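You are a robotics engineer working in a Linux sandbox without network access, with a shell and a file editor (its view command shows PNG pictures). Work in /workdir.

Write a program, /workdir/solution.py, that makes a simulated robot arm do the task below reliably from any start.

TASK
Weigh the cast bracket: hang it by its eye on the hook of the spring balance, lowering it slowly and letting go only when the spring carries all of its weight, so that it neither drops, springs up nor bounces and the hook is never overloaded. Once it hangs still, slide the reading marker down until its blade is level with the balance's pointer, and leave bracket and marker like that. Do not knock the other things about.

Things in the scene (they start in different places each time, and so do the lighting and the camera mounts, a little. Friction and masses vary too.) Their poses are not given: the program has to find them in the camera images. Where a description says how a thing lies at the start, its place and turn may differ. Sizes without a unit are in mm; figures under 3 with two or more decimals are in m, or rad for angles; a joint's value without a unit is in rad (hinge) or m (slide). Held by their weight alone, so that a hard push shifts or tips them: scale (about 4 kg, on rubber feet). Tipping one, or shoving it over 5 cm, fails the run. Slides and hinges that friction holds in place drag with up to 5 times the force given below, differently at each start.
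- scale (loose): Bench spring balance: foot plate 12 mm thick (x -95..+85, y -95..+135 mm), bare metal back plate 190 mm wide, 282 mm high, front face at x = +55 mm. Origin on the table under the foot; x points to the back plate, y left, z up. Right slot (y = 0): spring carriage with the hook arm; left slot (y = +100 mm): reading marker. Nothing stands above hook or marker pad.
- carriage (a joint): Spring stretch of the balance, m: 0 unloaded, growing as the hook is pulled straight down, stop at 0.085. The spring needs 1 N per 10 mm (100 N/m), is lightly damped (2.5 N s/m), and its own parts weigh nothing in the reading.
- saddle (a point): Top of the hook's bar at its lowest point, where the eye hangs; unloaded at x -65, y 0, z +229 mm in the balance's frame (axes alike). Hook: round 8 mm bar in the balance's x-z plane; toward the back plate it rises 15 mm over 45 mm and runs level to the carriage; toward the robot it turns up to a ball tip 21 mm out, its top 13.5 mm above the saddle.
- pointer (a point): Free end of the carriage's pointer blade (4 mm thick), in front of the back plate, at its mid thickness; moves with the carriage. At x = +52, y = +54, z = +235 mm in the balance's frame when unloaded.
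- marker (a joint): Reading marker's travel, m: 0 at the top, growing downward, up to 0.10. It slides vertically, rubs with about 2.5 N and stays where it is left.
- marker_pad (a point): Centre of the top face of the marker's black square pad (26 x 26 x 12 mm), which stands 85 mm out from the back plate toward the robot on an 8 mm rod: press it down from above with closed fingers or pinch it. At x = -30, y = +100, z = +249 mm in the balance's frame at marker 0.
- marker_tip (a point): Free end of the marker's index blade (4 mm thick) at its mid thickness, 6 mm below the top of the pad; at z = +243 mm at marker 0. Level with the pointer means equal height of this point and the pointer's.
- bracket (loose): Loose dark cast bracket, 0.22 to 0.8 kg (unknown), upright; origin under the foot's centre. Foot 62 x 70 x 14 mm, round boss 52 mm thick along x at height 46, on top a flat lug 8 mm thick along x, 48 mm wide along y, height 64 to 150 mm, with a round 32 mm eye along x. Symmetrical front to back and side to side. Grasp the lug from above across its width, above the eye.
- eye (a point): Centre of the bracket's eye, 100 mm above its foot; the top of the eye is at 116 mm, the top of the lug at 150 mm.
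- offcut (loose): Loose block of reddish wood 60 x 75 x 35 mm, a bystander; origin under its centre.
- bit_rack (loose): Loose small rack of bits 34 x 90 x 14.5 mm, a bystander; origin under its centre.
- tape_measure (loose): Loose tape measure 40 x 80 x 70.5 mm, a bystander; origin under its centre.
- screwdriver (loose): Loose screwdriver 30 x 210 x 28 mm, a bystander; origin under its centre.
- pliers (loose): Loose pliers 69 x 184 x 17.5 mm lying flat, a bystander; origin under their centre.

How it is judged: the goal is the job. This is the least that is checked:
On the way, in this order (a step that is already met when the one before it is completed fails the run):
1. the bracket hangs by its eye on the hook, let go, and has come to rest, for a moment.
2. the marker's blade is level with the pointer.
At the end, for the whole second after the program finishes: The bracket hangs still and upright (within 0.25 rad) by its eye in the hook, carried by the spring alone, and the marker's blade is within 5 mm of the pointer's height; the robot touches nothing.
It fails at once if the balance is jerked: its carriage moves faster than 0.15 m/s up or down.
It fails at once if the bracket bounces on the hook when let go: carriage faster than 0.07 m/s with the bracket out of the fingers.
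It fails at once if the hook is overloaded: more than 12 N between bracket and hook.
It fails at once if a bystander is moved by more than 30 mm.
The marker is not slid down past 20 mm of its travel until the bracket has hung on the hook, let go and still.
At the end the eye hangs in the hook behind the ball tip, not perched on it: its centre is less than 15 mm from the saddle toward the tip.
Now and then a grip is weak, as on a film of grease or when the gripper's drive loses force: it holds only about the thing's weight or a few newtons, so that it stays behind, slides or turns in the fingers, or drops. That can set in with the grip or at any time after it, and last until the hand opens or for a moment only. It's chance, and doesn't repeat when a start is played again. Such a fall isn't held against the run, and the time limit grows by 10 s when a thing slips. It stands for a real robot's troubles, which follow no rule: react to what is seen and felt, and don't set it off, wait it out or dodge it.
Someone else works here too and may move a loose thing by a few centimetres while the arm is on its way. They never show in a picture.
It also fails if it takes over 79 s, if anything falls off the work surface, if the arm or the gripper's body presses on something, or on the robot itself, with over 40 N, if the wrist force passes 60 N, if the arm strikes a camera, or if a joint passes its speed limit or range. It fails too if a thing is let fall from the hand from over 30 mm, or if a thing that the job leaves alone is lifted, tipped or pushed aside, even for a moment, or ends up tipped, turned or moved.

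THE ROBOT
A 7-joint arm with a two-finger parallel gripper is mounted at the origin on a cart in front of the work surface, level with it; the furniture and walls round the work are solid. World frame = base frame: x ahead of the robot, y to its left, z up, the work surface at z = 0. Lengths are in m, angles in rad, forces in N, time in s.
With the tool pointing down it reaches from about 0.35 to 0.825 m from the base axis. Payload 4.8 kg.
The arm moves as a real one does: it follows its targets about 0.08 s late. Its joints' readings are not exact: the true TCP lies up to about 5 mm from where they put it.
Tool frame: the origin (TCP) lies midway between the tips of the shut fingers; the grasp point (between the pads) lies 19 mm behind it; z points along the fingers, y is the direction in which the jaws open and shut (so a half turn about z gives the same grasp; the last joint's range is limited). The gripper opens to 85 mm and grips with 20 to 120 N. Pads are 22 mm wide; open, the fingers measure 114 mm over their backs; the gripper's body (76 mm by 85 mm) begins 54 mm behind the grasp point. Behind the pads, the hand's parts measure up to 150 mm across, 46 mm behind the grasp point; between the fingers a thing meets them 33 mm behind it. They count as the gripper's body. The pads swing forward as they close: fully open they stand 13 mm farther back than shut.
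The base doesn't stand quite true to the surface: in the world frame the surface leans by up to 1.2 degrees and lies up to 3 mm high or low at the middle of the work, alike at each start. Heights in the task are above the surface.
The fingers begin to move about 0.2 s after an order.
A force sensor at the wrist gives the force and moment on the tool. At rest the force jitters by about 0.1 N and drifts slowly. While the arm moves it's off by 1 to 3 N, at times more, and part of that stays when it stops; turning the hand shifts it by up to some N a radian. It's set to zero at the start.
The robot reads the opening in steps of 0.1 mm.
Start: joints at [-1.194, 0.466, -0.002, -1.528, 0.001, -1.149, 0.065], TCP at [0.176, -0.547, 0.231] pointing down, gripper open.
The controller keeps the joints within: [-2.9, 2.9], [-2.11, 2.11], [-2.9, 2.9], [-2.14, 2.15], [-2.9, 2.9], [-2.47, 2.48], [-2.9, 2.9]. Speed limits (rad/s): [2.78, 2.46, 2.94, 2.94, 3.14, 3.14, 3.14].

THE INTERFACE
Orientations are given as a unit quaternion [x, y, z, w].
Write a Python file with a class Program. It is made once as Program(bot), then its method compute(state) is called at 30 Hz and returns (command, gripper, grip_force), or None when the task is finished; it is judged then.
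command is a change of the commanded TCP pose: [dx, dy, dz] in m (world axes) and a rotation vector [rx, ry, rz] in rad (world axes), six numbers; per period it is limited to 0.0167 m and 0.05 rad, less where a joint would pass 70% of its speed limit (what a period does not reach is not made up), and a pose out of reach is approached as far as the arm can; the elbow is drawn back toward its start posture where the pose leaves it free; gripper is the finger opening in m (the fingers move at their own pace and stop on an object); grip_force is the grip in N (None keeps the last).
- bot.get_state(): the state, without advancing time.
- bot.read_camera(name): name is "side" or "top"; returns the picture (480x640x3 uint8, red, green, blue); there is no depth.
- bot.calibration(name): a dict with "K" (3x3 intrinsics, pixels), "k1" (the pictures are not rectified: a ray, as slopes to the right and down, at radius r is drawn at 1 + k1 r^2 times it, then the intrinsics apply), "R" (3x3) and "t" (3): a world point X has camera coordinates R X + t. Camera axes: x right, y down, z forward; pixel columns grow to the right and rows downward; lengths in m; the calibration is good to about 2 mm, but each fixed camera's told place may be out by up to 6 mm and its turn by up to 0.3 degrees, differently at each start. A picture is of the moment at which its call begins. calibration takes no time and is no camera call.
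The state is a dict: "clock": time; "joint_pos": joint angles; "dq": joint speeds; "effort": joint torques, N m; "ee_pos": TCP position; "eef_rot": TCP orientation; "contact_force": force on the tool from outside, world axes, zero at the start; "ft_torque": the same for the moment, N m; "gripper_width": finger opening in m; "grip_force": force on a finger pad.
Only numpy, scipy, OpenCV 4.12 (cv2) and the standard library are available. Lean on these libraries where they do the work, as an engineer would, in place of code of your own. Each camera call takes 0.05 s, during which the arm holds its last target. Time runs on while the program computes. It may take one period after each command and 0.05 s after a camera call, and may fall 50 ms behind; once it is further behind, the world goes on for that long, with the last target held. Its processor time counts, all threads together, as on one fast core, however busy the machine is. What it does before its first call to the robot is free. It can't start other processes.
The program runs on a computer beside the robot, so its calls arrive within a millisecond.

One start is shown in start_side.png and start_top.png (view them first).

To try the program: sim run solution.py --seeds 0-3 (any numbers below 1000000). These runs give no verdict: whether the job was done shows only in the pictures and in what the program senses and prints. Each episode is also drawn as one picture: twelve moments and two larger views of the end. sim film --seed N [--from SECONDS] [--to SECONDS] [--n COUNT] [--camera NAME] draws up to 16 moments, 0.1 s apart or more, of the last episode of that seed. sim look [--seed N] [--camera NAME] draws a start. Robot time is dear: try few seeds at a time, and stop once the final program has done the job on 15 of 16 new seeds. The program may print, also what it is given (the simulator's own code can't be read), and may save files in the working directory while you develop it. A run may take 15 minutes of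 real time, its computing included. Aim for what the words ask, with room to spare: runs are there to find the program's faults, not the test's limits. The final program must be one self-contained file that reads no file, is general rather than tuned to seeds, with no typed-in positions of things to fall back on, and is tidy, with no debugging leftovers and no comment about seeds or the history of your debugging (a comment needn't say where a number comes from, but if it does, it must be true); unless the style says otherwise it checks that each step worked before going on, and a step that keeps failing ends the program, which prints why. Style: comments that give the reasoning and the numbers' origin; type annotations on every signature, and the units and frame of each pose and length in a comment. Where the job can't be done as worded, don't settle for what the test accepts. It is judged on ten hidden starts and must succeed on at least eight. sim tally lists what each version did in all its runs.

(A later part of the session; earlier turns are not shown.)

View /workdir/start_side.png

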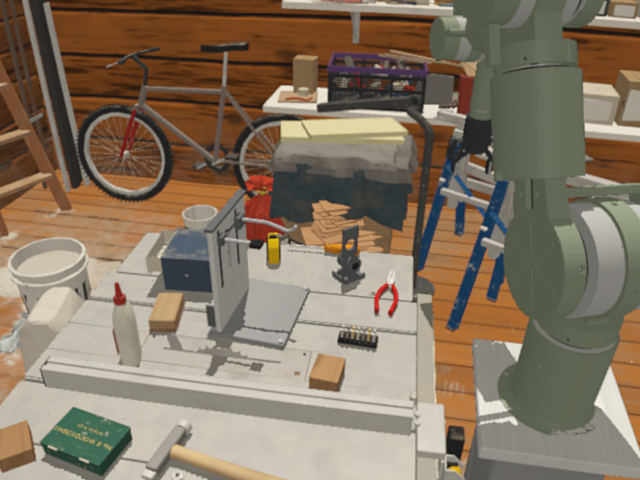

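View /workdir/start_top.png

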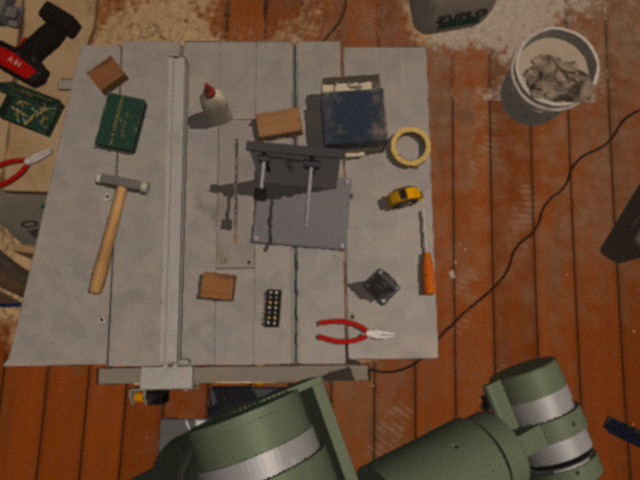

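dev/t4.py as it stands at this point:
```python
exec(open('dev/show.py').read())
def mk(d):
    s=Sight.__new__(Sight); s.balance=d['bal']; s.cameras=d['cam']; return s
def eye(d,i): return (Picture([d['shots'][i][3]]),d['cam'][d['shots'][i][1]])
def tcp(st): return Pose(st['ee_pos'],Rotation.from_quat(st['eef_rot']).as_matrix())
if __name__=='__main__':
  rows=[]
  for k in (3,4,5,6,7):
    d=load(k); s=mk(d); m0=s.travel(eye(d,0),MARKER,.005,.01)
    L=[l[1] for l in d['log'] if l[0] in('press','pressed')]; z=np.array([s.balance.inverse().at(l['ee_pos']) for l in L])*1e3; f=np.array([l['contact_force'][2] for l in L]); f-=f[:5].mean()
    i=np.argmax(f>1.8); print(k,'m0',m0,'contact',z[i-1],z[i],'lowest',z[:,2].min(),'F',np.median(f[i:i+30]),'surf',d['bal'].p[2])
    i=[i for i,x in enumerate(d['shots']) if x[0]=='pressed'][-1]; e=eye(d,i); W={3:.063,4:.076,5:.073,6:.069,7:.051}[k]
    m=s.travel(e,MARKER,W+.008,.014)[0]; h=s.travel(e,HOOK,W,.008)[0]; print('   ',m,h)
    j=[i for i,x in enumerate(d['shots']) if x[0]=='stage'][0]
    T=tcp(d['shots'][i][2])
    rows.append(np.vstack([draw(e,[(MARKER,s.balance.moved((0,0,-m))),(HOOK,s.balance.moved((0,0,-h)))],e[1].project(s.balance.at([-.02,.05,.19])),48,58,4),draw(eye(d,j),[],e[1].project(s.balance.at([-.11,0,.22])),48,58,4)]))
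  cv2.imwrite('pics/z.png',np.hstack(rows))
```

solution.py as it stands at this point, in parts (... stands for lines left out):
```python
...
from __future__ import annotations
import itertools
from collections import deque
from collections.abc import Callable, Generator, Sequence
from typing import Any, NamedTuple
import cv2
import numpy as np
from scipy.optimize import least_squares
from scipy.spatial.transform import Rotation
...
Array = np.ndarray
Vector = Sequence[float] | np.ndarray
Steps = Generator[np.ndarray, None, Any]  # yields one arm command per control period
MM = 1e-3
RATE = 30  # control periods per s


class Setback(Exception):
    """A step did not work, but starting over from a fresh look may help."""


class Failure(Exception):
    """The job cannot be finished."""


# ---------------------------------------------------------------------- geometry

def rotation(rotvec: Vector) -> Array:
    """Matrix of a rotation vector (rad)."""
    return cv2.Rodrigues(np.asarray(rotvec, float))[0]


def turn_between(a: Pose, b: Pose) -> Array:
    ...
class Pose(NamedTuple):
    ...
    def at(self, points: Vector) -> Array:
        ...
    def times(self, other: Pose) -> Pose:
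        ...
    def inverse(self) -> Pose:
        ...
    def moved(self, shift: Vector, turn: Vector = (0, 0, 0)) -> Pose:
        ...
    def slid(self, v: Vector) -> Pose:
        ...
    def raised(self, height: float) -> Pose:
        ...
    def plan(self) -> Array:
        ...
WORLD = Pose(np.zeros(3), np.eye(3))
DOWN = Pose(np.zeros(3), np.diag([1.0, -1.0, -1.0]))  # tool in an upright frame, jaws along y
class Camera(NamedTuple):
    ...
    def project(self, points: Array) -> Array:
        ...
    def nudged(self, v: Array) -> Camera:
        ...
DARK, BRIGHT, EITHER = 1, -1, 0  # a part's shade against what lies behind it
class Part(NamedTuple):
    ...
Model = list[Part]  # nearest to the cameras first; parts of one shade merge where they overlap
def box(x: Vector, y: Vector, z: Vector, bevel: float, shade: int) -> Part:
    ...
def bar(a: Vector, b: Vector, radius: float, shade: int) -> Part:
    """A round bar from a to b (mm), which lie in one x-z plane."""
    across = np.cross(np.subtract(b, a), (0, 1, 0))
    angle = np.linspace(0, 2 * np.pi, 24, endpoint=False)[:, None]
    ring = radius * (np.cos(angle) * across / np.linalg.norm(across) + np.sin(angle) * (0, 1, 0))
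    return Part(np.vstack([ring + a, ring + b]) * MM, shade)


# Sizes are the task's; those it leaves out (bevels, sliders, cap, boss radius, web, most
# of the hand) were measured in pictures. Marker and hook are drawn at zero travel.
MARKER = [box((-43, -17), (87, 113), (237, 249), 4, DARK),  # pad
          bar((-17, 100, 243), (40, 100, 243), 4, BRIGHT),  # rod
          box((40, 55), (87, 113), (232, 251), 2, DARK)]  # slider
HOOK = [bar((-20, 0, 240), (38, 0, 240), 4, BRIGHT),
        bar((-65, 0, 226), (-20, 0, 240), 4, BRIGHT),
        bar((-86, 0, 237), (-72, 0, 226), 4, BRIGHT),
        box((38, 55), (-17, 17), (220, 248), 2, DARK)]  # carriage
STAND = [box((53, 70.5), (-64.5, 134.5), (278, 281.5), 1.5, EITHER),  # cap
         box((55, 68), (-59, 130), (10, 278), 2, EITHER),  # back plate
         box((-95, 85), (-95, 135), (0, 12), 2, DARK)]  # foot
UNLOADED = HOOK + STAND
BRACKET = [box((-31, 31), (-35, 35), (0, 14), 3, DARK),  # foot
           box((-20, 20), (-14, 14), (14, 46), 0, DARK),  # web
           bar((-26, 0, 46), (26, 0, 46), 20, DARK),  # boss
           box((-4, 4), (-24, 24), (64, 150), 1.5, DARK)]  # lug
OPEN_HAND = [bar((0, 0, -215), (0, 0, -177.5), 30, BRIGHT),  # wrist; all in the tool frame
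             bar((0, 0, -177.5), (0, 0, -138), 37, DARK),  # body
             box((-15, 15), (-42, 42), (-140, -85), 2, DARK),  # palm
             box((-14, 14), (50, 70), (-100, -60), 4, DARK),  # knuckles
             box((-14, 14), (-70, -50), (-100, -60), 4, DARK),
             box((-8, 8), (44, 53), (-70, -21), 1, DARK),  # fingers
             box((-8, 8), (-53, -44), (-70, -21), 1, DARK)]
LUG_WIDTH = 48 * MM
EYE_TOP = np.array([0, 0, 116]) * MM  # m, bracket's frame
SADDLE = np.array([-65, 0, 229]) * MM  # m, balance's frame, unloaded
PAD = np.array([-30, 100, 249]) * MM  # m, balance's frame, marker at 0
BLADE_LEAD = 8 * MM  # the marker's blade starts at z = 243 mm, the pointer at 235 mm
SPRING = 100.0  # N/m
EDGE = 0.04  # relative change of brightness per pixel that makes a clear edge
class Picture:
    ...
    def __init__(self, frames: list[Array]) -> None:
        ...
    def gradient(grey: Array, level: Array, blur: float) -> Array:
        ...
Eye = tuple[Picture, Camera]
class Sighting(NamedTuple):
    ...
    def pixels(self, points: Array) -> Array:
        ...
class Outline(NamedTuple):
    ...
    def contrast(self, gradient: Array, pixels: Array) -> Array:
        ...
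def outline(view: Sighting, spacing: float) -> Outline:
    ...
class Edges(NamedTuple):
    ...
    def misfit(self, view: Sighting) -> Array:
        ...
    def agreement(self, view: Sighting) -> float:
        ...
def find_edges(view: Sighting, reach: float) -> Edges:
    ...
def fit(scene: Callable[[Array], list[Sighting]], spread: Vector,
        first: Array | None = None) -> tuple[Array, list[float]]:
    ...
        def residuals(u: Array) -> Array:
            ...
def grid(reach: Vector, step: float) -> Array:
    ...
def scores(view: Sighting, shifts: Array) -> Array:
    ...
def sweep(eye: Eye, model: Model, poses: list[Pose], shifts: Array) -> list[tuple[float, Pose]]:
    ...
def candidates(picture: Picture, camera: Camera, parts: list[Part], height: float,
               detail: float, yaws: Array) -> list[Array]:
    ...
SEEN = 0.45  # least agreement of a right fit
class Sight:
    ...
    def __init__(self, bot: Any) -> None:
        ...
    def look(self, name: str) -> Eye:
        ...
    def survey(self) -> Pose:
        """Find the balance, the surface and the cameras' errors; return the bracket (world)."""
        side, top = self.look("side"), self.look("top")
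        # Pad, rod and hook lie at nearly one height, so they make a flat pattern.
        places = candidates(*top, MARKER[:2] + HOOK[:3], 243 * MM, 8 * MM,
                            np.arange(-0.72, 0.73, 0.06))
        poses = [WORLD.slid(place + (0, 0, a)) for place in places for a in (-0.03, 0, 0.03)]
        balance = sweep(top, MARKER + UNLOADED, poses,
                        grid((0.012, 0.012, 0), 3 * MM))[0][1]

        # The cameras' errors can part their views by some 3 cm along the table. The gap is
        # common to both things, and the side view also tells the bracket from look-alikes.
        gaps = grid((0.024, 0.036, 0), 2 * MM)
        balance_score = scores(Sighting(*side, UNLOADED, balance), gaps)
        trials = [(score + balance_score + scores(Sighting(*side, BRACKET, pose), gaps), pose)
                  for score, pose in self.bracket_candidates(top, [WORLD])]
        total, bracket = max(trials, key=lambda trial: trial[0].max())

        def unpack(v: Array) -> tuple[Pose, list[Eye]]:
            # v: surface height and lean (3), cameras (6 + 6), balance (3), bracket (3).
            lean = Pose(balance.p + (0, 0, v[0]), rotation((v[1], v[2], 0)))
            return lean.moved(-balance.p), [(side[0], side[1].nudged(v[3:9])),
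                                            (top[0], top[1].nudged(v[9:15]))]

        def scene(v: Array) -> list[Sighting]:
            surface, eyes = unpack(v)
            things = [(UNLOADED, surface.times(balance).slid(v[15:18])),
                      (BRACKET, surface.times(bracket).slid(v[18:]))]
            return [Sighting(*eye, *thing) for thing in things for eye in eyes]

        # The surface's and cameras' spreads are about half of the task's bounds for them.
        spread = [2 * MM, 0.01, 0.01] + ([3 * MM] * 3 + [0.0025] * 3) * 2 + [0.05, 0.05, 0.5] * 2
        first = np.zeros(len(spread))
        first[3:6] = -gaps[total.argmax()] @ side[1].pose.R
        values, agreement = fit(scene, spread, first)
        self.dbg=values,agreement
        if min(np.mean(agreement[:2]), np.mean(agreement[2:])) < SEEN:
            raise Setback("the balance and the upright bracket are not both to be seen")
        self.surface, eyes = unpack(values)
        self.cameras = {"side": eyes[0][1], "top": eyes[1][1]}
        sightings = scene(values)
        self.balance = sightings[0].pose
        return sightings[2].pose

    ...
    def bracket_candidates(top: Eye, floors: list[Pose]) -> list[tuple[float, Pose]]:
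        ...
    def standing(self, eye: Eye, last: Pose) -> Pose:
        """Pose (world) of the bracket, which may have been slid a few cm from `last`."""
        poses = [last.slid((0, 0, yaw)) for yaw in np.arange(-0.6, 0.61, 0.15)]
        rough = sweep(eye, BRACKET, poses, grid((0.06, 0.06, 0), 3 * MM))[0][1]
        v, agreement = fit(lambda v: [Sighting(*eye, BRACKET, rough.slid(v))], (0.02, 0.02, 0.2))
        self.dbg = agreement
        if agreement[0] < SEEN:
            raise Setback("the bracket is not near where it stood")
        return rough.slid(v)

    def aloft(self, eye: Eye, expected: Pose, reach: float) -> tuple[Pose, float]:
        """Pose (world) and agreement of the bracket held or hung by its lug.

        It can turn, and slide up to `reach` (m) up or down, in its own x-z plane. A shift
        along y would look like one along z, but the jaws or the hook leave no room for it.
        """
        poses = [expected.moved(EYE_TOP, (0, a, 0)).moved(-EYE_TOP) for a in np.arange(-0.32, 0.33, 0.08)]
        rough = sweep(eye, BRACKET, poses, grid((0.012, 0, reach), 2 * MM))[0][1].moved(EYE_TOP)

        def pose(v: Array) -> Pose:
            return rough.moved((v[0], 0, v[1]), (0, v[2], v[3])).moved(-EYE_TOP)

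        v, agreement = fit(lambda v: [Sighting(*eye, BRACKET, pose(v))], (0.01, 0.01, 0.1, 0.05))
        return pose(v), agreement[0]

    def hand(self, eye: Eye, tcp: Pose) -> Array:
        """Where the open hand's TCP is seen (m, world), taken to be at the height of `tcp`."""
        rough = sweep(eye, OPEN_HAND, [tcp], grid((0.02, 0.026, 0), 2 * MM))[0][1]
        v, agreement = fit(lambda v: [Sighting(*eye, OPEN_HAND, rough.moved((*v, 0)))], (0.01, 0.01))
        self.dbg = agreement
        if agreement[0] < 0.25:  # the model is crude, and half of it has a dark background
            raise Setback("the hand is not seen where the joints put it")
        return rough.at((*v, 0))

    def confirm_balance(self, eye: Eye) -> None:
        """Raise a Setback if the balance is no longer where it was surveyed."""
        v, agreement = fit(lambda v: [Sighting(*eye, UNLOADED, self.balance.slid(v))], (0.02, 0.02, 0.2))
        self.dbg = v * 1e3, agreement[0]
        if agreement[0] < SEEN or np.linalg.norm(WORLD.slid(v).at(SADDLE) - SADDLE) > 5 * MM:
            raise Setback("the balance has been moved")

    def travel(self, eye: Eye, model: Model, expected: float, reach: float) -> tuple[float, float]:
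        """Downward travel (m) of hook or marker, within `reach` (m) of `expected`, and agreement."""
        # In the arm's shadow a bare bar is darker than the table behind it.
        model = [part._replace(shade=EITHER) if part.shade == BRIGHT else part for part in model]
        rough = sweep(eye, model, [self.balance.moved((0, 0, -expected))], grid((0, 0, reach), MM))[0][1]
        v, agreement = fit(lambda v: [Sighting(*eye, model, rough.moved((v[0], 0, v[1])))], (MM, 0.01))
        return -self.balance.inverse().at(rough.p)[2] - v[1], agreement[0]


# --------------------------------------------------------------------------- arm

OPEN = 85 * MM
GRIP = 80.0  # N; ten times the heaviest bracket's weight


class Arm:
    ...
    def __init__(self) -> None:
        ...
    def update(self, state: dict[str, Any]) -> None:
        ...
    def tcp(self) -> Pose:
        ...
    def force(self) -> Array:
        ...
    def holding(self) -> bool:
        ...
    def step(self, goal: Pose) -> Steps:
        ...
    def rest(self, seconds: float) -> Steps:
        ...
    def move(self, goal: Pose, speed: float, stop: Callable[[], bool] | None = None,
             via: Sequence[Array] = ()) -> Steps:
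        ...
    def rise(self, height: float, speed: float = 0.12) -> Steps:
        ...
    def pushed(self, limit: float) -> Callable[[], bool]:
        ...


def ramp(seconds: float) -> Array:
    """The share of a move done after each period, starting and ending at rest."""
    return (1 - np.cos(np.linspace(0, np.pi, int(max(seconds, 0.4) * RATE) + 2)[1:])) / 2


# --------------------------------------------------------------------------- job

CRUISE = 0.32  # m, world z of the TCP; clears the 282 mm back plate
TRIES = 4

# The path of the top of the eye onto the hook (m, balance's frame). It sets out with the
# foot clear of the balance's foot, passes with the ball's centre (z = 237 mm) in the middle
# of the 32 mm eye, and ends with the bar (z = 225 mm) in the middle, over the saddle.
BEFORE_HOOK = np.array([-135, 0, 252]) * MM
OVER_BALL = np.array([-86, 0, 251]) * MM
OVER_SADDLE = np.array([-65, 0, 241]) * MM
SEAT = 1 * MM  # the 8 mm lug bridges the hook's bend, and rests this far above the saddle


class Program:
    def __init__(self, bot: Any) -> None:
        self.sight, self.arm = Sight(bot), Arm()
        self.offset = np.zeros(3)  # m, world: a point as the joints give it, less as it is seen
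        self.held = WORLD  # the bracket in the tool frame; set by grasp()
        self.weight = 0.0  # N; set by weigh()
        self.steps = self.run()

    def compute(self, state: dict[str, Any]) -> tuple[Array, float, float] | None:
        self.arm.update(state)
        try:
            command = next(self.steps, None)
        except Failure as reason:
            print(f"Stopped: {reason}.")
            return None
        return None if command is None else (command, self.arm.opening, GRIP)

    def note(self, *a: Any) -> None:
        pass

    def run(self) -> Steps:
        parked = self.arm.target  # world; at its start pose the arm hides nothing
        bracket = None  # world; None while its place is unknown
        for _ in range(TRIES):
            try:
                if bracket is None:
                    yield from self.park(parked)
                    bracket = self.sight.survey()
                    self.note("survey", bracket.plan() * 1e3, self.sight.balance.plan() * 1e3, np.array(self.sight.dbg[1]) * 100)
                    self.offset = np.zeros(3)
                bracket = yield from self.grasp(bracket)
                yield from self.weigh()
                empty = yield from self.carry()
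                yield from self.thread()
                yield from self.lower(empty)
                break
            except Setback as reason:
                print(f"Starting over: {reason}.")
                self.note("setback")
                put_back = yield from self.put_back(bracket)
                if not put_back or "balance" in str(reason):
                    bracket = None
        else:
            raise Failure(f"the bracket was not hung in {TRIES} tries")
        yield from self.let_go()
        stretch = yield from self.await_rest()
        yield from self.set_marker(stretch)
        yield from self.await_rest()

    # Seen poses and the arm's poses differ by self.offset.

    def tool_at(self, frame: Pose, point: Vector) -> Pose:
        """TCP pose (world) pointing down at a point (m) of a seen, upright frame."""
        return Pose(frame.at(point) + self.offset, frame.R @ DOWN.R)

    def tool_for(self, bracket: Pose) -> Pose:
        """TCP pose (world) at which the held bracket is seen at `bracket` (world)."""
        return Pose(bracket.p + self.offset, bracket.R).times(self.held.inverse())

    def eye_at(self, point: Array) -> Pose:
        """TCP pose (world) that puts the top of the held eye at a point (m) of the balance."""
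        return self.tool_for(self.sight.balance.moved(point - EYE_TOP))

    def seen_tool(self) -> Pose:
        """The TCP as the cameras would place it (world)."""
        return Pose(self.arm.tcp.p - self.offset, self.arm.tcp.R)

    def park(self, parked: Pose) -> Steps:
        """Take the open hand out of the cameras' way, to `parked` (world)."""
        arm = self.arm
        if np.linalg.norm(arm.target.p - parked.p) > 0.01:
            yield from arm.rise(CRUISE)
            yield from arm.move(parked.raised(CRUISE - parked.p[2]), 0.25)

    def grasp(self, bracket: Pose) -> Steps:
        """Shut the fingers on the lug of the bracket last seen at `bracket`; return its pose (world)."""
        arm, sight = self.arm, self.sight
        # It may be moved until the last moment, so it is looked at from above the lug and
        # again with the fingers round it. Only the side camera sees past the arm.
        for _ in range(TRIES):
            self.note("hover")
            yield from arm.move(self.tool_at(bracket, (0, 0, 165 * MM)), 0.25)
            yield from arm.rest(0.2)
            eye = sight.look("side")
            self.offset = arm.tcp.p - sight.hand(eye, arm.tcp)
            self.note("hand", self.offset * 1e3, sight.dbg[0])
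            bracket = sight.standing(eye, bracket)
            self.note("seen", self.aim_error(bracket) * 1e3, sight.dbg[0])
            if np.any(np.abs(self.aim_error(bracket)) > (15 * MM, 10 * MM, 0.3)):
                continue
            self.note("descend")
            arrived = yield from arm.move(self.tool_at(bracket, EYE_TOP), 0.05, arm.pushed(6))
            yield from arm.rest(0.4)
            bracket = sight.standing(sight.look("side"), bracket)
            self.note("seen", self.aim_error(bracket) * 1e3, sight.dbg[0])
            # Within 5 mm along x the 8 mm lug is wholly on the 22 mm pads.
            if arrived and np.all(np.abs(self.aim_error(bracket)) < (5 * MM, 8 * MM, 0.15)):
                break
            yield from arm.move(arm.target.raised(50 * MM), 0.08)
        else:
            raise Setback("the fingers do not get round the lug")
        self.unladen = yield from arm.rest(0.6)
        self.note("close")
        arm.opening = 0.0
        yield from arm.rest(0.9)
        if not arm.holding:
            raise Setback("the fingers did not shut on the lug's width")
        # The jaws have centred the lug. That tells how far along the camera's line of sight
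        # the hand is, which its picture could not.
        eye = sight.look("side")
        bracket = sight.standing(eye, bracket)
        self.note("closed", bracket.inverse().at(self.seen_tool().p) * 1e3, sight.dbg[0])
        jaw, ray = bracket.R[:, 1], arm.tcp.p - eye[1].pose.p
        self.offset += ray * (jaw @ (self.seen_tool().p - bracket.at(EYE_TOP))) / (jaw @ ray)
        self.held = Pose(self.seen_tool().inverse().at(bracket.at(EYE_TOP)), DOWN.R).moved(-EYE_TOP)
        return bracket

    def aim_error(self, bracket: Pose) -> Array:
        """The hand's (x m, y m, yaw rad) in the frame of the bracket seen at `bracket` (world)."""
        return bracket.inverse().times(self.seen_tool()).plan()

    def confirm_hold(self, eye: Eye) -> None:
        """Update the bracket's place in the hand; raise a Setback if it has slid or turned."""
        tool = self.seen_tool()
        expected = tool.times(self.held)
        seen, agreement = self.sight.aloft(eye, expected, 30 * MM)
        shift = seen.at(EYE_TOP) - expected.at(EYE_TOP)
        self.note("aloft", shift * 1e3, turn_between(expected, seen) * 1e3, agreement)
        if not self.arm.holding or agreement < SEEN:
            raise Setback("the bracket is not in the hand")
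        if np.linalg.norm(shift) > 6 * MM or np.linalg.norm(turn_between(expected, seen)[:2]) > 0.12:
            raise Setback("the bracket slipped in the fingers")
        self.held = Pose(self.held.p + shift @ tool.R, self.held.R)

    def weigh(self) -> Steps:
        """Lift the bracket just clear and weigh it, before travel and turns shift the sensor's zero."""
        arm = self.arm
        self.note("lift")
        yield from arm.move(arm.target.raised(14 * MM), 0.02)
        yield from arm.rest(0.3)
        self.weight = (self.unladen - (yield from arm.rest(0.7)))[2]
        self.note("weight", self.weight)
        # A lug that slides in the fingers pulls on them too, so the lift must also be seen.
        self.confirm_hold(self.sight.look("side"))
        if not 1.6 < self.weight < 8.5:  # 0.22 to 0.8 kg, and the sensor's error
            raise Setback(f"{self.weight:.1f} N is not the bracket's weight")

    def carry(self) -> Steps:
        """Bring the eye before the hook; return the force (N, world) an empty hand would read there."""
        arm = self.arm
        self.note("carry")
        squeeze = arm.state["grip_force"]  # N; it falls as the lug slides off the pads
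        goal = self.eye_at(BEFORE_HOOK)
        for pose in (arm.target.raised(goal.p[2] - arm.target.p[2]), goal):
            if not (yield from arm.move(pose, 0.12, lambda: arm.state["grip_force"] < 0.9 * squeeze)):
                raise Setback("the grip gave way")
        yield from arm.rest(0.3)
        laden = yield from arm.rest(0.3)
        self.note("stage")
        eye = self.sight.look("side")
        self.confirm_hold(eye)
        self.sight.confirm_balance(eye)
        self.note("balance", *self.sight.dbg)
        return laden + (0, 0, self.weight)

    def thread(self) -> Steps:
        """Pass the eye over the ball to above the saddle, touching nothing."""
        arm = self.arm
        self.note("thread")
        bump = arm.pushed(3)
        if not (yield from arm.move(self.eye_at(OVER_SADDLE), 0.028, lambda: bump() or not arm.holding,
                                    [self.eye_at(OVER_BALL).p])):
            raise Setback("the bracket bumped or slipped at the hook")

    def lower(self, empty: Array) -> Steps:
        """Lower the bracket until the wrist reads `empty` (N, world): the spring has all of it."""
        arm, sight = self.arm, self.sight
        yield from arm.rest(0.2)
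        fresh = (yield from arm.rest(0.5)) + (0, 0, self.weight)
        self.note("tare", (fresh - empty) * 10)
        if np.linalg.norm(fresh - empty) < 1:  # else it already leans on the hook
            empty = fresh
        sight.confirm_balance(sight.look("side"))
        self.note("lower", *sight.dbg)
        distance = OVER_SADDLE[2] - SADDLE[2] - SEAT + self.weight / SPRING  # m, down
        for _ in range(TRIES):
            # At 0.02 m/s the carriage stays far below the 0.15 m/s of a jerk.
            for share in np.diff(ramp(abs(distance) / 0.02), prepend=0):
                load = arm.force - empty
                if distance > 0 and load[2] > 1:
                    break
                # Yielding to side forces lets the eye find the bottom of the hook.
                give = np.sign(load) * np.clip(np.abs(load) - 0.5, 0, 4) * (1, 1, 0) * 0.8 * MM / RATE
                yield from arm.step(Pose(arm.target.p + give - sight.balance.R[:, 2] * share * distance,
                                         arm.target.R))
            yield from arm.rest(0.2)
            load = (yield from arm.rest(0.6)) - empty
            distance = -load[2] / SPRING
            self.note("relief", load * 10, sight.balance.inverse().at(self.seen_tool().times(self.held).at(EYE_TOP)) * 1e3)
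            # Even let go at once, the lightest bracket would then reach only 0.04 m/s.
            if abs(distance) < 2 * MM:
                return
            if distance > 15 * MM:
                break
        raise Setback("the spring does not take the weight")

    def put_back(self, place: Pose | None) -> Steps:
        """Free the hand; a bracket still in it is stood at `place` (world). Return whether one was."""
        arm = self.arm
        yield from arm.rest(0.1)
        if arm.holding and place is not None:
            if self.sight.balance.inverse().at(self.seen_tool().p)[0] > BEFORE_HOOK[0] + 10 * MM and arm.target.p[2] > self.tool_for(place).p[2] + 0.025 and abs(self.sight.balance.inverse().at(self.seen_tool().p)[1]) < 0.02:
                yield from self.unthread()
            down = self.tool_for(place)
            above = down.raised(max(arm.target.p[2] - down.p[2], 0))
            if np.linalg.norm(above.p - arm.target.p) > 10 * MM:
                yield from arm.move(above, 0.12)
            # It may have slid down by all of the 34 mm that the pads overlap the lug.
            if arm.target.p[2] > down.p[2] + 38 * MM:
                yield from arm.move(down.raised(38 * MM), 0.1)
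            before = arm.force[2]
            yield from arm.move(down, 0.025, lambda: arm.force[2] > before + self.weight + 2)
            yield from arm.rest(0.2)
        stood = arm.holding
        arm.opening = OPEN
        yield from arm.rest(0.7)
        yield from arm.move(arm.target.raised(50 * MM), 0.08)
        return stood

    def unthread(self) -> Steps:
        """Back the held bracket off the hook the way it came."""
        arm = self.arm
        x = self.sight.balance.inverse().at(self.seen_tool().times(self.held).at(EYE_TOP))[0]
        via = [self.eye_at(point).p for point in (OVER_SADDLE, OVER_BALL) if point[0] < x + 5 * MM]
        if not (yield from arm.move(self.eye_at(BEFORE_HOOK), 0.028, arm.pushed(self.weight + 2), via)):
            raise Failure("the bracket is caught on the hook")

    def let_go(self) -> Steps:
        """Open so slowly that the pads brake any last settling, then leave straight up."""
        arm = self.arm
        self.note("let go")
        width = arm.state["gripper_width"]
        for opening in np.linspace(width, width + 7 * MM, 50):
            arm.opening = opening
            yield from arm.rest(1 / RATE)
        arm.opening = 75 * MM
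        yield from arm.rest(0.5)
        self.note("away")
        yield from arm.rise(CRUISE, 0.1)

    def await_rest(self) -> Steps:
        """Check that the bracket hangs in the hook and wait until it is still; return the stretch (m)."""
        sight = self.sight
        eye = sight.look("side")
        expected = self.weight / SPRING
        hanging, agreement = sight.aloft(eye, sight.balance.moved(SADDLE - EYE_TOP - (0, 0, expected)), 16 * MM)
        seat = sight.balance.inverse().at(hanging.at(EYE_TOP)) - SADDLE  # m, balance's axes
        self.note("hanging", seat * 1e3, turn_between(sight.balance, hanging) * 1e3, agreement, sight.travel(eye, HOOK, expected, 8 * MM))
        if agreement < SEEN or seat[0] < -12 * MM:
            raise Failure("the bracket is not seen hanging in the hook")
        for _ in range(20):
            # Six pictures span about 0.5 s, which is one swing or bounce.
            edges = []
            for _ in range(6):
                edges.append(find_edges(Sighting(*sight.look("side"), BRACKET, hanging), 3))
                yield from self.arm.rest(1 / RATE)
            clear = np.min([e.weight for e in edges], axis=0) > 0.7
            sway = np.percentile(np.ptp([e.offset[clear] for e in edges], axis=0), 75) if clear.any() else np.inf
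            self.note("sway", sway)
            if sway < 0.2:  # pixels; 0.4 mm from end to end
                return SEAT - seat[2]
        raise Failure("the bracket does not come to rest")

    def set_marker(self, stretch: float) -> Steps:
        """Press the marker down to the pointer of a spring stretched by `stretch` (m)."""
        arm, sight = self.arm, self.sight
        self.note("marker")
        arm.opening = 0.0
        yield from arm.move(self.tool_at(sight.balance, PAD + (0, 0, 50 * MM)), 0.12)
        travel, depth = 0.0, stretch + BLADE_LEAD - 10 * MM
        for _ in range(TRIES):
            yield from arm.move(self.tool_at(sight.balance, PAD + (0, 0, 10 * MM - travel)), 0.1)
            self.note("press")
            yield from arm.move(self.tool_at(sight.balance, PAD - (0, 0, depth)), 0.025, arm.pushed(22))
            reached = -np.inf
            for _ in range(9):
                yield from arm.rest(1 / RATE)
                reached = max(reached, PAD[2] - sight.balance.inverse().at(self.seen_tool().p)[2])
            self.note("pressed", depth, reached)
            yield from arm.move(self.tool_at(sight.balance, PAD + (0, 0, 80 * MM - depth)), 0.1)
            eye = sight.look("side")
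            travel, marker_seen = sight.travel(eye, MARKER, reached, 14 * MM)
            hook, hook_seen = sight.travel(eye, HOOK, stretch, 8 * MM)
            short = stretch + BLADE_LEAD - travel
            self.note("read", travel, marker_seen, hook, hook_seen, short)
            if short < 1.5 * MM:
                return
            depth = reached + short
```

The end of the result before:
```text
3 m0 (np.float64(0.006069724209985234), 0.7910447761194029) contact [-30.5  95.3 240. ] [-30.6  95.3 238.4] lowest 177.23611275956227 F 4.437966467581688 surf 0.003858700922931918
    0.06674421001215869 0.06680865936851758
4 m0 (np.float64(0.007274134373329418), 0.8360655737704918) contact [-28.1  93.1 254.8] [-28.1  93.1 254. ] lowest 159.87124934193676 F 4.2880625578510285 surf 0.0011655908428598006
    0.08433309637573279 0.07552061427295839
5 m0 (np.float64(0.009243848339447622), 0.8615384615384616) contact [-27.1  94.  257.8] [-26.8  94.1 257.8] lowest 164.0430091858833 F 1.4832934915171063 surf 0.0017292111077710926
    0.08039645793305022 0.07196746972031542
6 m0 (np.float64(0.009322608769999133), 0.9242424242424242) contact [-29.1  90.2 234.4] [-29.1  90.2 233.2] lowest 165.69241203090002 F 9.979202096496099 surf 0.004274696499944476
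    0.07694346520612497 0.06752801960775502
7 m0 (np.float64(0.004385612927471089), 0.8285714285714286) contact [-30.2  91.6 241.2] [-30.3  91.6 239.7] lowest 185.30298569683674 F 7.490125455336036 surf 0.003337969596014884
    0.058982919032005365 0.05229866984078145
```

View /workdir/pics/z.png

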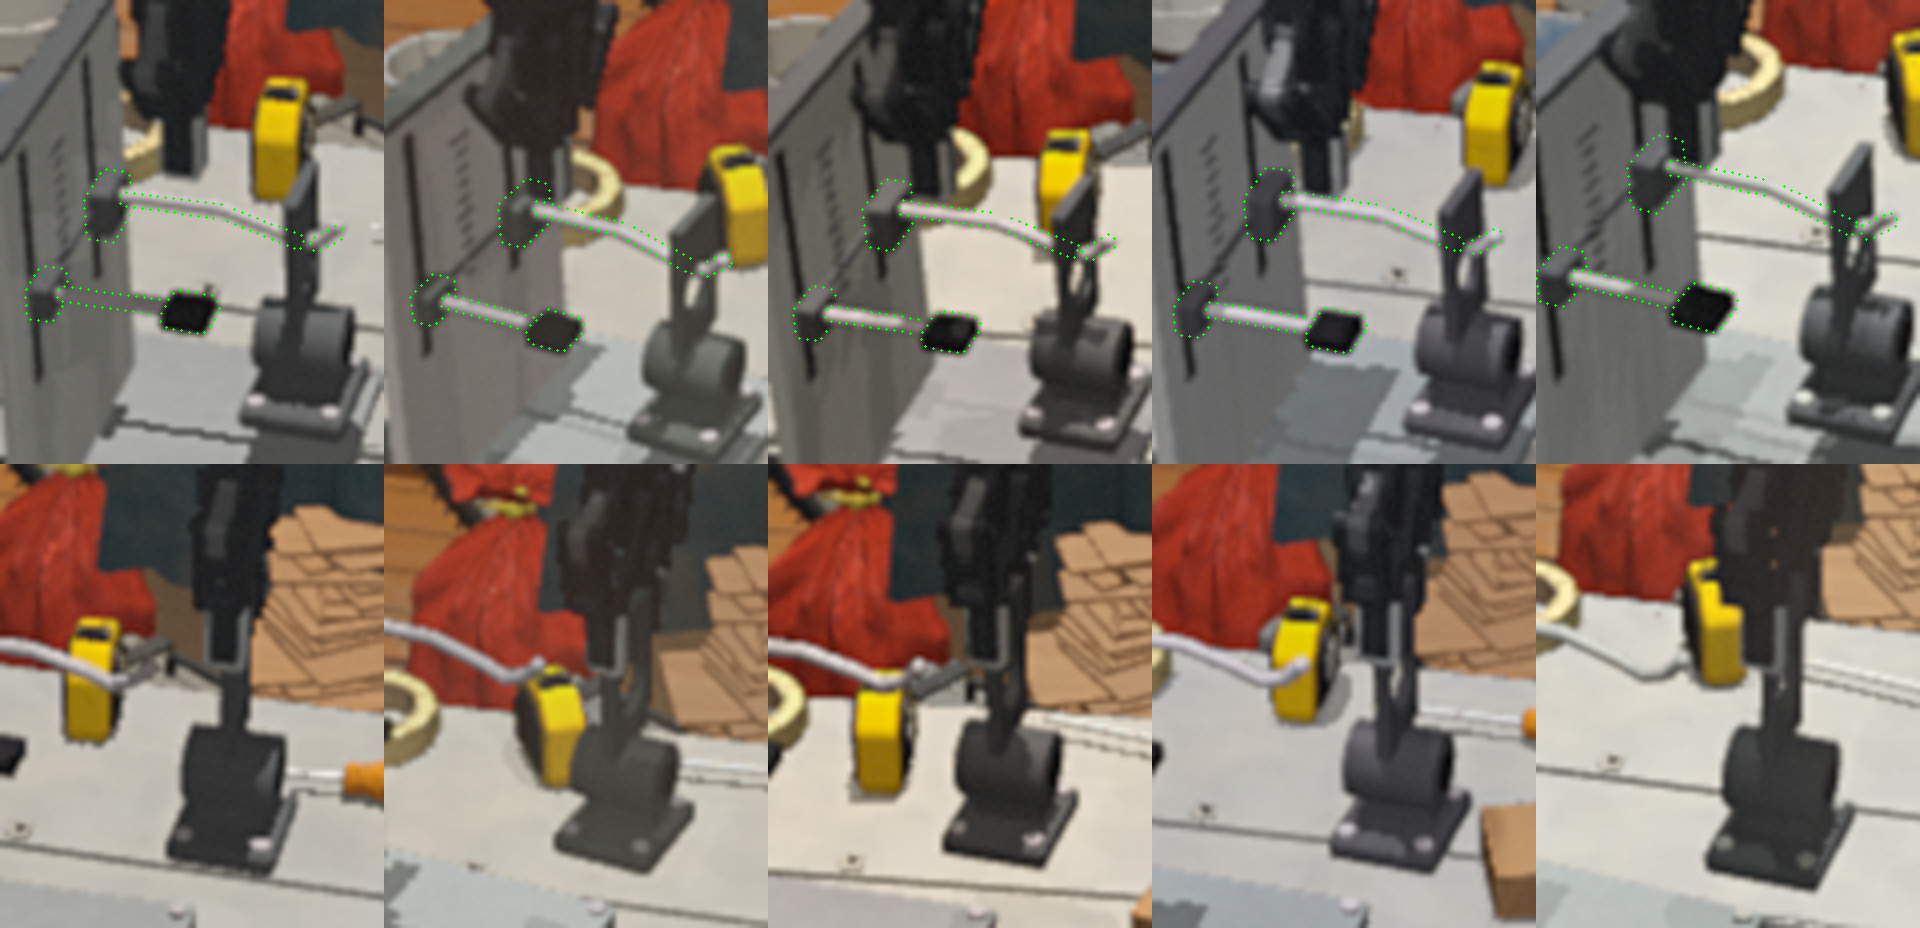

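```bash
cd /workdir; python3 - <<'E'
s=open('solution.py').read()
def rep(a,b,n=1):
    global s
    assert s.count(a)>=1,a
    s=s.replace(a,b)
def between(a,b,new):
    global s
    i=s.index(a); j=s.index(b,i) if b else len(s); s=s[:i]+new+s[j:]
between('class Setback','class Failure','''class Setback(Exception):
    """A step did not work, but grasping anew may help."""


class Lost(Setback):
    """A thing is not where it was thought to be; the scene must be surveyed again."""


''')
rep('OPEN_HAND = [','LUGLESS = BRACKET[:3]  # in the hand, where the fingers\' edges would pass for the lug\'s\nOPEN_HAND = [')
rep('raise Setback("the balance and the upright','raise Lost("the balance and the upright')
rep('raise Setback("the bracket is not near','raise Lost("the bracket is not near')
rep('raise Setback("the balance has been','raise Lost("the balance has been')
rep('raise Setback("the hand is not','raise Lost("the hand is not')
rep("Sighting(*eye, UNLOADED, self.balance.slid(v))","Sighting(*eye, STAND, self.balance.slid(v))")
between("    def aloft(","    def hand(",'''    def aloft(self, eye: Eye, model: Model, expected: Pose, reach: Vector) -> tuple[Pose, float]:
        """Pose (world) and agreement of the bracket held or hung by its lug.

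        It may have turned about its eye, and shifted up to `reach` (m, own axes). A shift
        along y would look like one along z, but jaws or hook leave no room for that.
        """
        poses = [expected.moved(EYE_TOP, (0, a, 0)).moved(-EYE_TOP) for a in np.arange(-0.3, 0.31, 0.03)]
        rough = sweep(eye, model, poses, grid(reach, 2 * MM))[0][1].moved(EYE_TOP)

        def pose(v: Array) -> Pose:
            return rough.moved(v[:3] * reach, (0, v[3], v[4])).moved(-EYE_TOP)

        v, agreement = fit(lambda v: [Sighting(*eye, model, pose(v))], (1, 1, 1, 0.1, 0.05))
        return pose(v), agreement[0]

''')
between("    def travel(","# --------------------------------------------------------------------------- arm",'''    def marker_travel(self, eye: Eye, expected: float) -> float:
        """The marker's travel (m), looked for within 15 mm of `expected`."""
        # In the arm's shadow the bare rod is darker than the table behind it.
        model = [MARKER[0], MARKER[1]._replace(shade=EITHER), MARKER[2]]
        rough = sweep(eye, model, [self.balance.moved((0, 0, -expected))], grid((0, 0, 0.015), MM))[0][1]
        v, agreement = fit(lambda v: [Sighting(*eye, model, rough.moved((v[0], 0, v[1])))], (MM, 0.01))
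        self.dbg = agreement
        if agreement[0] < SEEN:
            raise Lost("the marker is not to be seen")
        return -self.balance.inverse().at(rough.p)[2] - v[1]


''')
between("# --------------------------------------------------------------------------- job",None,'''# --------------------------------------------------------------------------- job

CRUISE = 0.32  # m, world z of the TCP; clears the 282 mm back plate
TRIES = 4

# The path of the top of the eye onto the hook (m, balance's frame). It sets out a hand's
# depth from the ball, passes with the ball's centre (z = 237 mm) in the middle of the
# 32 mm eye, and ends over the saddle with the bar (z = 225 mm) in the middle.
BEFORE_HOOK = np.array([-145, 0, 252]) * MM
OVER_BALL = np.array([-86, 0, 251]) * MM
OVER_SADDLE = np.array([-65, 0, 241]) * MM
SEAT = 1 * MM  # the 8 mm lug bridges the hook's bend, and rests about this far above the saddle


class Program:
    def __init__(self, bot: Any) -> None:
        self.sight, self.arm = Sight(bot), Arm()
        self.offset = np.zeros(3)  # m, world: a point as the joints give it, less as it is seen
        self.place: Pose | None = None  # where the bracket last stood, world; None if unknown
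        self.held = WORLD  # the bracket in the tool frame; set by grasp()
        self.weight = 0.0  # N; set by weigh()
        self.at_hook = False  # whether the hook may be in the held eye
        self.steps = self.run()

    def compute(self, state: dict[str, Any]) -> tuple[Array, float, float] | None:
        self.arm.update(state)
        try:
            command = next(self.steps, None)
        except (Failure, Setback) as reason:
            print(f"Stopped: {reason}.")
            return None
        return None if command is None else (command, self.arm.opening, GRIP)

    def note(self, *a: Any) -> None:
        pass

    def run(self) -> Steps:
        home = self.arm.target  # world; at its start pose the arm hides nothing
        for _ in range(TRIES):
            try:
                if self.place is None:
                    yield from self.survey(home)
                unladen = yield from self.grasp()
                yield from self.weigh(unladen)
                laden = yield from self.carry()
                yield from self.thread()
                yield from self.lower(laden)
                yield from self.let_go()
                stretch = yield from self.await_rest()
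                break
            except Setback as reason:
                print(f"Setback: {reason}.")
                self.note("setback")
                yield from self.free_hand()
                if isinstance(reason, Lost):
                    self.place = None
        else:
            raise Failure(f"the bracket was not hung in {TRIES} tries")
        travel = yield from self.set_marker(stretch)
        stretch = yield from self.await_rest()
        print(f"Done: the spring is stretched {stretch / MM:.1f} mm ({stretch * SPRING:.2f} N), "
              f"the blade is {(stretch + BLADE_LEAD - travel) / MM:+.1f} mm above the pointer.")

    # Seen poses and the arm's poses differ by self.offset; the next five methods convert.

    def tool_at(self, frame: Pose, point: Vector) -> Pose:
        """TCP pose (world) pointing down at a point (m) of a seen, upright frame."""
        return Pose(frame.at(point) + self.offset, frame.R @ DOWN.R)

    def tool_for(self, bracket: Pose) -> Pose:
        """TCP pose (world) at which the held bracket is seen at `bracket` (world)."""
        return Pose(bracket.p + self.offset, bracket.R).times(self.held.inverse())

    def eye_to(self, point: Array) -> Pose:
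        """TCP pose (world) that puts the top of the held eye at a point (m) of the balance."""
        return self.tool_for(self.sight.balance.moved(point - EYE_TOP))

    def seen_tool(self) -> Pose:
        """The TCP as the cameras would place it (world)."""
        return Pose(self.arm.tcp.p - self.offset, self.arm.tcp.R)

    def eye_now(self) -> Array:
        """The top of the held eye (m, balance's frame)."""
        return self.sight.balance.inverse().at(self.seen_tool().times(self.held).at(EYE_TOP))

    def survey(self, home: Pose) -> Steps:
        """Survey the scene from `home` (TCP, world), then bring the hand high over the bracket."""
        arm = self.arm
        if np.linalg.norm(arm.target.p - home.p) > 0.01:
            yield from arm.rise(CRUISE)
            yield from arm.move(home.raised(CRUISE - home.p[2]), 0.25)
        self.place = self.sight.survey()
        self.note("survey", self.place.plan() * 1e3, self.sight.balance.plan() * 1e3, np.array(self.sight.dbg[1]) * 100)
        # The gripper's body is 38 mm deep from its axis, and the ball has a radius of 6 mm.
        if np.linalg.norm((self.sight.balance.inverse().at(self.place.p) - OVER_BALL)[:2]) < 48 * MM:
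            raise Failure("the bracket stands too near the hook to be grasped from above")
        yield from arm.move(self.tool_at(self.place, (0, 0, 0.27)), 0.25)  # over hook and pad

    def grasp(self) -> Steps:
        """Shut the fingers on the lug; return the force (N, world) felt just before."""
        arm, sight = self.arm, self.sight

        def aimed(tolerance: Vector) -> bool:
            """Whether the hand's (x m, y m, yaw rad) in the bracket's frame is within tolerance."""
            self.note("seen", self.place.inverse().times(self.seen_tool()).plan() * 1e3, sight.dbg[0])
            return bool(np.all(np.abs(self.place.inverse().times(self.seen_tool()).plan()) < tolerance))

        # It may be moved until the last moment, so it is looked at from just above the lug and
        # again with the fingers round it. Only the side camera sees past the arm.
        for _ in range(TRIES):
            self.note("hover")
            yield from arm.move(self.tool_at(self.place, (0, 0, 165 * MM)), 0.12)
            yield from arm.rest(0.2)
            eye = sight.look("side")
            self.offset = arm.tcp.p - sight.hand(eye, arm.tcp)
            self.note("hand", self.offset * 1e3, sight.dbg[0])
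            self.place = sight.standing(eye, self.place)
            if not aimed((15 * MM, 12 * MM, 0.3)):  # the open jaws leave 18 mm each side
                continue
            self.note("descend")
            arrived = yield from arm.move(self.tool_at(self.place, EYE_TOP), 0.05, arm.pushed(6))
            yield from arm.rest(0.4)
            self.place = sight.standing(sight.look("side"), self.place)
            if arrived and aimed((5 * MM, 8 * MM, 0.15)):  # the 8 mm lug is wholly on the 22 mm pads
                break
            yield from arm.move(arm.target.raised(50 * MM), 0.08)
        else:
            raise Lost("the fingers do not get round the lug")
        unladen = yield from arm.rest(0.7)
        self.note("close")
        arm.opening = 0.0
        yield from arm.rest(0.9)
        if not arm.holding:
            raise Lost("the fingers did not shut on the lug's width")
        # The jaws have centred the lug. That tells how far along the camera's line of sight
        # the hand is, which its picture could not.
        eye = sight.look("side")
        self.place = sight.standing(eye, self.place)
        self.note("closed", self.place.inverse().at(self.seen_tool().p) * 1e3, sight.dbg[0])
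        eye_top, jaw, ray = self.place.at(EYE_TOP), self.place.R[:, 1], arm.tcp.p - eye[1].pose.p
        self.offset += ray * (jaw @ (self.seen_tool().p - eye_top)) / (jaw @ ray)
        self.held = Pose(self.seen_tool().inverse().at(eye_top), DOWN.R).moved(-EYE_TOP)
        return unladen

    def confirm_hold(self, eye: Eye) -> None:
        """Update the bracket's height in the hand; raise a Setback if it has slid or turned."""
        expected = self.seen_tool().times(self.held)
        seen, agreement = self.sight.aloft(eye, LUGLESS, expected, (0, 0, 36 * MM))
        shift = expected.inverse().at(seen.at(EYE_TOP)) - EYE_TOP  # m, bracket's axes
        self.note("aloft", shift * 1e3, turn_between(expected, seen) * 1e3, agreement)
        if not self.arm.holding or agreement < SEEN:
            raise Lost("the bracket is not in the hand")
        if np.linalg.norm(shift) > 5 * MM or np.linalg.norm(turn_between(expected, seen)[:2]) > 0.1:
            raise Setback("the bracket slipped in the fingers")
        self.held = self.held.moved(shift)

    def weigh(self, unladen: Array) -> Steps:
        """Lift the bracket just clear and weigh it against `unladen` (N, world).

        This is done on the spot, since travel and turns shift the sensor's zero.
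        """
        arm = self.arm
        self.note("lift")
        yield from arm.move(arm.target.raised(14 * MM), 0.02)
        yield from arm.rest(0.3)
        self.weight = float((unladen - (yield from arm.rest(0.8)))[2])
        self.note("weight", self.weight)
        # A lug that slides in the fingers pulls on them too, so the lift must also be seen.
        self.confirm_hold(self.sight.look("side"))
        if not 1.6 < self.weight < 8.5:  # 0.22 to 0.8 kg, and the sensor's error
            raise Setback(f"{self.weight:.1f} N is not the bracket's weight")

    def carry(self) -> Steps:
        """Bring the eye before the hook; return the force (N, world) felt there."""
        arm = self.arm
        self.note("carry")
        squeeze = arm.state["grip_force"]  # N; it falls as the lug slides off the pads
        goal = self.eye_to(BEFORE_HOOK)
        for pose in (arm.target.raised(goal.p[2] - arm.target.p[2]), goal):
            if not (yield from arm.move(pose, 0.12, lambda: arm.state["grip_force"] < 0.9 * squeeze)):
                raise Setback("the grip gave way")
        yield from arm.rest(0.3)
        laden = yield from arm.rest(0.4)
        self.note("stage")
        eye = self.sight.look("side")
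        self.sight.confirm_balance(eye)
        self.note("balance", *self.sight.dbg)
        self.confirm_hold(eye)
        return laden

    def thread(self) -> Steps:
        """Pass the eye over the ball to above the saddle, touching nothing."""
        arm = self.arm
        self.note("thread")
        self.at_hook = True
        bumped = arm.pushed(3)
        arrived = yield from arm.move(self.eye_to(OVER_SADDLE), 0.032, lambda: bumped() or not arm.holding,
                                      [self.eye_to(OVER_BALL).p])
        # A bracket that slips once past the ball lands on the hook, and can be lowered from there.
        if not arrived and self.eye_now()[0] < OVER_BALL[0]:
            raise Lost("the bracket bumped or slipped in front of the hook")

    def lower(self, laden: Array) -> Steps:
        """Lower the bracket until the wrist, which felt `laden` (N, world), is rid of its weight."""
        arm, sight = self.arm, self.sight
        yield from arm.rest(0.2)
        now = yield from arm.rest(0.5)
        self.note("tare", (now - laden) * 10)
        sight.confirm_balance(sight.look("side"))
        self.note("lower", *sight.dbg)
        if now[2] - laden[2] < 0.8:  # within the sensor's error: it hangs free of the hook
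            empty = (laden + now) / 2 + (0, 0, self.weight)
            distance = self.eye_now()[2] - SADDLE[2] - SEAT + self.weight / SPRING  # m, down
        else:
            empty = laden + (0, 0, self.weight)
            distance = (empty - now)[2] / SPRING
        # Let go at once from this far off, the bracket would reach 0.04 m/s of the 0.07 allowed.
        tolerance = 0.04 * np.sqrt(self.weight / 9.81 / SPRING)  # m
        for _ in range(TRIES):
            # At a mean 0.02 m/s the carriage stays far below the 0.15 m/s of a jerk.
            for share in np.diff(ramp(abs(distance) / 0.02), prepend=0):
                if not arm.holding:
                    return  # await_rest() will see whether it fell on the hook
                load = arm.force - empty
                if distance > 0 and load[2] > 0.8:
                    break
                # Yielding 0.8 mm/s per N of side force lets the eye find the bottom of the hook.
                give = np.sign(load) * np.clip(np.abs(load) - 0.5, 0, 4) * (1, 1, 0) * 0.8 * MM / RATE
                down = -sight.balance.R[:, 2] * share * distance
                yield from arm.step(Pose(arm.target.p + down + give, arm.target.R))
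            yield from arm.rest(0.2)
            distance = (empty - (yield from arm.rest(0.7)))[2] / SPRING
            self.note("relief", distance, (arm.force - empty) * 10, self.eye_now() * 1e3)
            if abs(distance) < tolerance:
                return
            if self.eye_now()[2] - distance < SADDLE[2] - self.weight / SPRING - 15 * MM:
                break  # the hook should have taken it by now
        raise Lost("the spring does not take the weight")

    def let_go(self) -> Steps:
        """Open so slowly that the pads brake any last settling, then leave straight up."""
        arm = self.arm
        self.note("let go")
        width = arm.state["gripper_width"]
        for opening in np.linspace(width, width + 7 * MM, 50):
            arm.opening = opening
            yield from arm.rest(1 / RATE)
        arm.opening = OPEN
        yield from arm.rest(0.6)
        self.note("away")
        self.at_hook = False
        yield from arm.rise(CRUISE)

    def free_hand(self) -> Steps:
        """Open the hand, after standing a bracket that is still in it where it came from."""
        arm = self.arm
        yield from arm.rest(0.1)
        if arm.holding and self.at_hook:
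            via = [self.eye_to(p).p for p in (OVER_SADDLE, OVER_BALL) if p[0] < self.eye_now()[0] + 5 * MM]
            before = arm.force
            if not (yield from arm.move(self.eye_to(BEFORE_HOOK), 0.032,
                                        lambda: np.linalg.norm((arm.force - before)[:2]) > 8, via)):
                raise Failure("the bracket is caught on the hook")
        self.at_hook = False
        if arm.holding:
            # The last 38 mm are felt for: it may have slid by all of the lug's 34 mm on the pads.
            down = self.tool_for(self.place)
            height = arm.target.p[2] - down.p[2]
            for pose in (down.raised(height), down.raised(min(height, 38 * MM))):
                if arm.holding and np.linalg.norm(pose.p - arm.target.p) > 5 * MM:
                    yield from arm.move(pose, 0.12, lambda: not arm.holding)
            if arm.holding:
                yield from arm.move(down, 0.025, arm.pushed(abs(self.weight) + 3))
                yield from arm.rest(0.2)
        if not arm.holding:
            self.place = None
        arm.opening = OPEN
        yield from arm.rest(0.7)
        yield from arm.move(arm.target.raised(50 * MM), 0.08)

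    def await_rest(self) -> Steps:
        """Check that the bracket hangs in the hook and wait until it is still; return the stretch (m).

        The stretch is read from the bracket, which shows far better than the thin pointer.
        """
        sight = self.sight
        expected = sight.balance.moved(SADDLE - EYE_TOP - (0, 0, self.weight / SPRING))
        for _ in range(20):
            hanging, agreement = sight.aloft(sight.look("side"), BRACKET, expected, (20 * MM, 0, 16 * MM))
            seat = sight.balance.inverse().at(hanging.at(EYE_TOP)) - SADDLE  # m, balance's axes
            self.note("hanging", seat * 1e3, turn_between(sight.balance, hanging) * 1e3, agreement)
            if agreement < SEEN:
                raise Lost("the bracket is not seen on the hook")
            edges = []
            for _ in range(7):  # about 0.6 s, the period of a swing or a bounce
                edges.append(find_edges(Sighting(*sight.look("side"), BRACKET, hanging), 3))
                yield from self.arm.rest(1 / RATE)
            unclear = np.min([e.weight for e in edges], axis=0) < 0.7
            sway = np.ptp([e.offset for e in edges], axis=0)[~unclear]  # pixels, of 2 mm each
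            self.note("sway", np.percentile(sway, 75), float(unclear.mean()))
            if unclear.mean() < 0.7 and np.percentile(sway, 75) < 0.2:
                if seat[0] < -14 * MM:
                    raise Failure("the bracket is perched on the hook's tip")
                return SEAT - seat[2]
        raise Failure("the bracket does not come to rest")

    def set_marker(self, stretch: float) -> Steps:
        """Press the marker down to the pointer, for a `stretch` (m); return the marker's travel (m).

        Pressing cannot bring it back up, so the first press stops 10 mm short, and each
        further one goes deeper by just what the camera shows to be missing.
        """
        arm, sight = self.arm, self.sight
        self.note("marker")
        goal = stretch + BLADE_LEAD
        travel, depth = 0.0, goal - 10 * MM  # m below the pad's top at zero travel: pad, TCP

        def pad(below: float) -> Pose:
            """TCP pose (world) on the pad's line, `below` (m) its top at zero travel."""
            return self.tool_at(sight.balance, PAD - (0, 0, below))

        arm.opening = 0.0
        yield from arm.move(pad(-50 * MM), 0.12)
        for _ in range(TRIES):
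            yield from arm.move(pad(travel - 12 * MM), 0.1)
            self.note("press")
            # The slide drags with at most 12.5 N.
            if not (yield from arm.move(pad(depth), 0.025, arm.pushed(20))):
                yield from arm.rise(CRUISE)
                raise Failure("the marker does not slide")
            yield from arm.rest(0.3)
            reached = PAD[2] - sight.balance.inverse().at(self.seen_tool().p)[2]
            self.note("pressed", depth, reached)
            yield from arm.move(pad(depth - 80 * MM), 0.1)
            travel = sight.marker_travel(sight.look("side"), max(reached, travel))
            self.note("read", travel, sight.dbg[0], goal - travel)
            if travel > goal + 4 * MM:
                raise Failure("the marker went past the pointer")
            if travel > goal - 1.5 * MM:
                return travel
            depth = reached + goal - travel
        raise Failure("the marker does not reach the pointer")
''')
open('solution.py','w').write(s)
E
cat > dev/t5.py <<'E'
exec(open('dev/t4.py').read().split("if __name__")[0])
rng=np.random.default_rng(0)
for k in (3,4,5,6,7):
    d=load(k); s=mk(d); bal=s.balance
    for j in [i for i,x in enumerate(d['shots']) if x[0]=='stage' and x[1]=='side']:
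        e=eye(d,j); ex=bal.moved(np.array([-130 if k==3 else -135,0,252])*MM-EYE_TOP); t=time.time()
        p,a=s.aloft(e,LUGLESS,ex,(0,0,.036)); print(k,(ex.inverse().at(p.at(EYE_TOP))-EYE_TOP)*1e3,turn_between(ex,p)*1e3,round(a,2),round(time.time()-t,3))
        s.confirm_balance(e); print('   ',s.dbg)
        miss=[]
        for a in np.arange(0,6.28,.4):
            for r in (.012,.02,.035):
                s.balance=bal.slid((r*np.cos(a),r*np.sin(a),0))
                try: s.confirm_balance(e); miss.append((round(a,1),r,s.dbg))
                except Lost: pass
        s.balance=bal; print('   missed',miss)
E
python3 dev/t5.py
```

```text
3 [-0.   0.  -0.6] [-0.6 19.5  5.1] 0.81 0.022
    (array([0.2, 0.2, 0.9]), 0.8943894389438944)
   missed [(np.float64(0.0), 0.02, (array([-2. ,  0.3, -9.4]), 0.4967105263157895)), (np.float64(1.6), 0.035, (array([2.1, 3.7, 2. ]), 0.5814696485623003)), (np.float64(3.2), 0.02, (array([ -3.3,   2.5, -12.7]), 0.5180327868852459))]
4 [ 0.1 -0.   2.1] [ 5.3 28.  14. ] 0.87 0.019
    (array([0.1, 0. , 4.5]), 0.7266666666666667)
   missed [(np.float64(4.8), 0.02, (array([-1.5,  2.5,  4.2]), 0.5170068027210885))]
4 [0.  0.  1.3] [ 4.  19.7 19.4] 0.92 0.021
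    (array([0.1, 0. , 4.7]), 0.7333333333333333)
   missed [(np.float64(4.8), 0.02, (array([-1.5,  2.4,  3.8]), 0.5272108843537415))]
5 [-0.1  0.   3.9] [-0.8 -7.4 25.9] 0.81 0.025
    (array([0.1, 0.1, 3.4]), 0.7967213114754098)
   missed [(np.float64(4.8), 0.02, (array([ 1.5,  3.2, 62.2]), 0.5353535353535354))]
6 [0.2 0.  2.6] [  1.1  38.7 -19.3] 0.91 0.021
    (array([-0.1,  0.3,  0.5]), 0.8498402555910544)
   missed [(np.float64(1.6), 0.035, (array([ 0.7, -4.2, -7.9]), 0.46875)), (np.float64(2.8), 0.02, (array([  3.1,  -5.8, -30.3]), 0.4984025559105431)), (np.float64(3.2), 0.012, (array([ -2.8,   1.4, -22.3]), 0.48562300319488816)), (np.float64(4.0), 0.012, (array([ 3.4,  7.3, 71.5]), 0.5551948051948052)), (np.float64(4.8), 0.02, (array([-1.9, -0. , 11.3]), 0.5392156862745098))]
7 [-0.  -0.   0.4] [ 1.5 10.7 42.2] 0.71 0.027
    (array([-0. ,  0.5,  3.1]), 0.7791044776119403)
   missed [(np.float64(4.0), 0.012, (array([ 4.1,  5.9, 73.1]), 0.5727272727272728)), (np.float64(4.8), 0.02, (array([-1.9,  2.5,  2.1]), 0.5592705167173252))]
```

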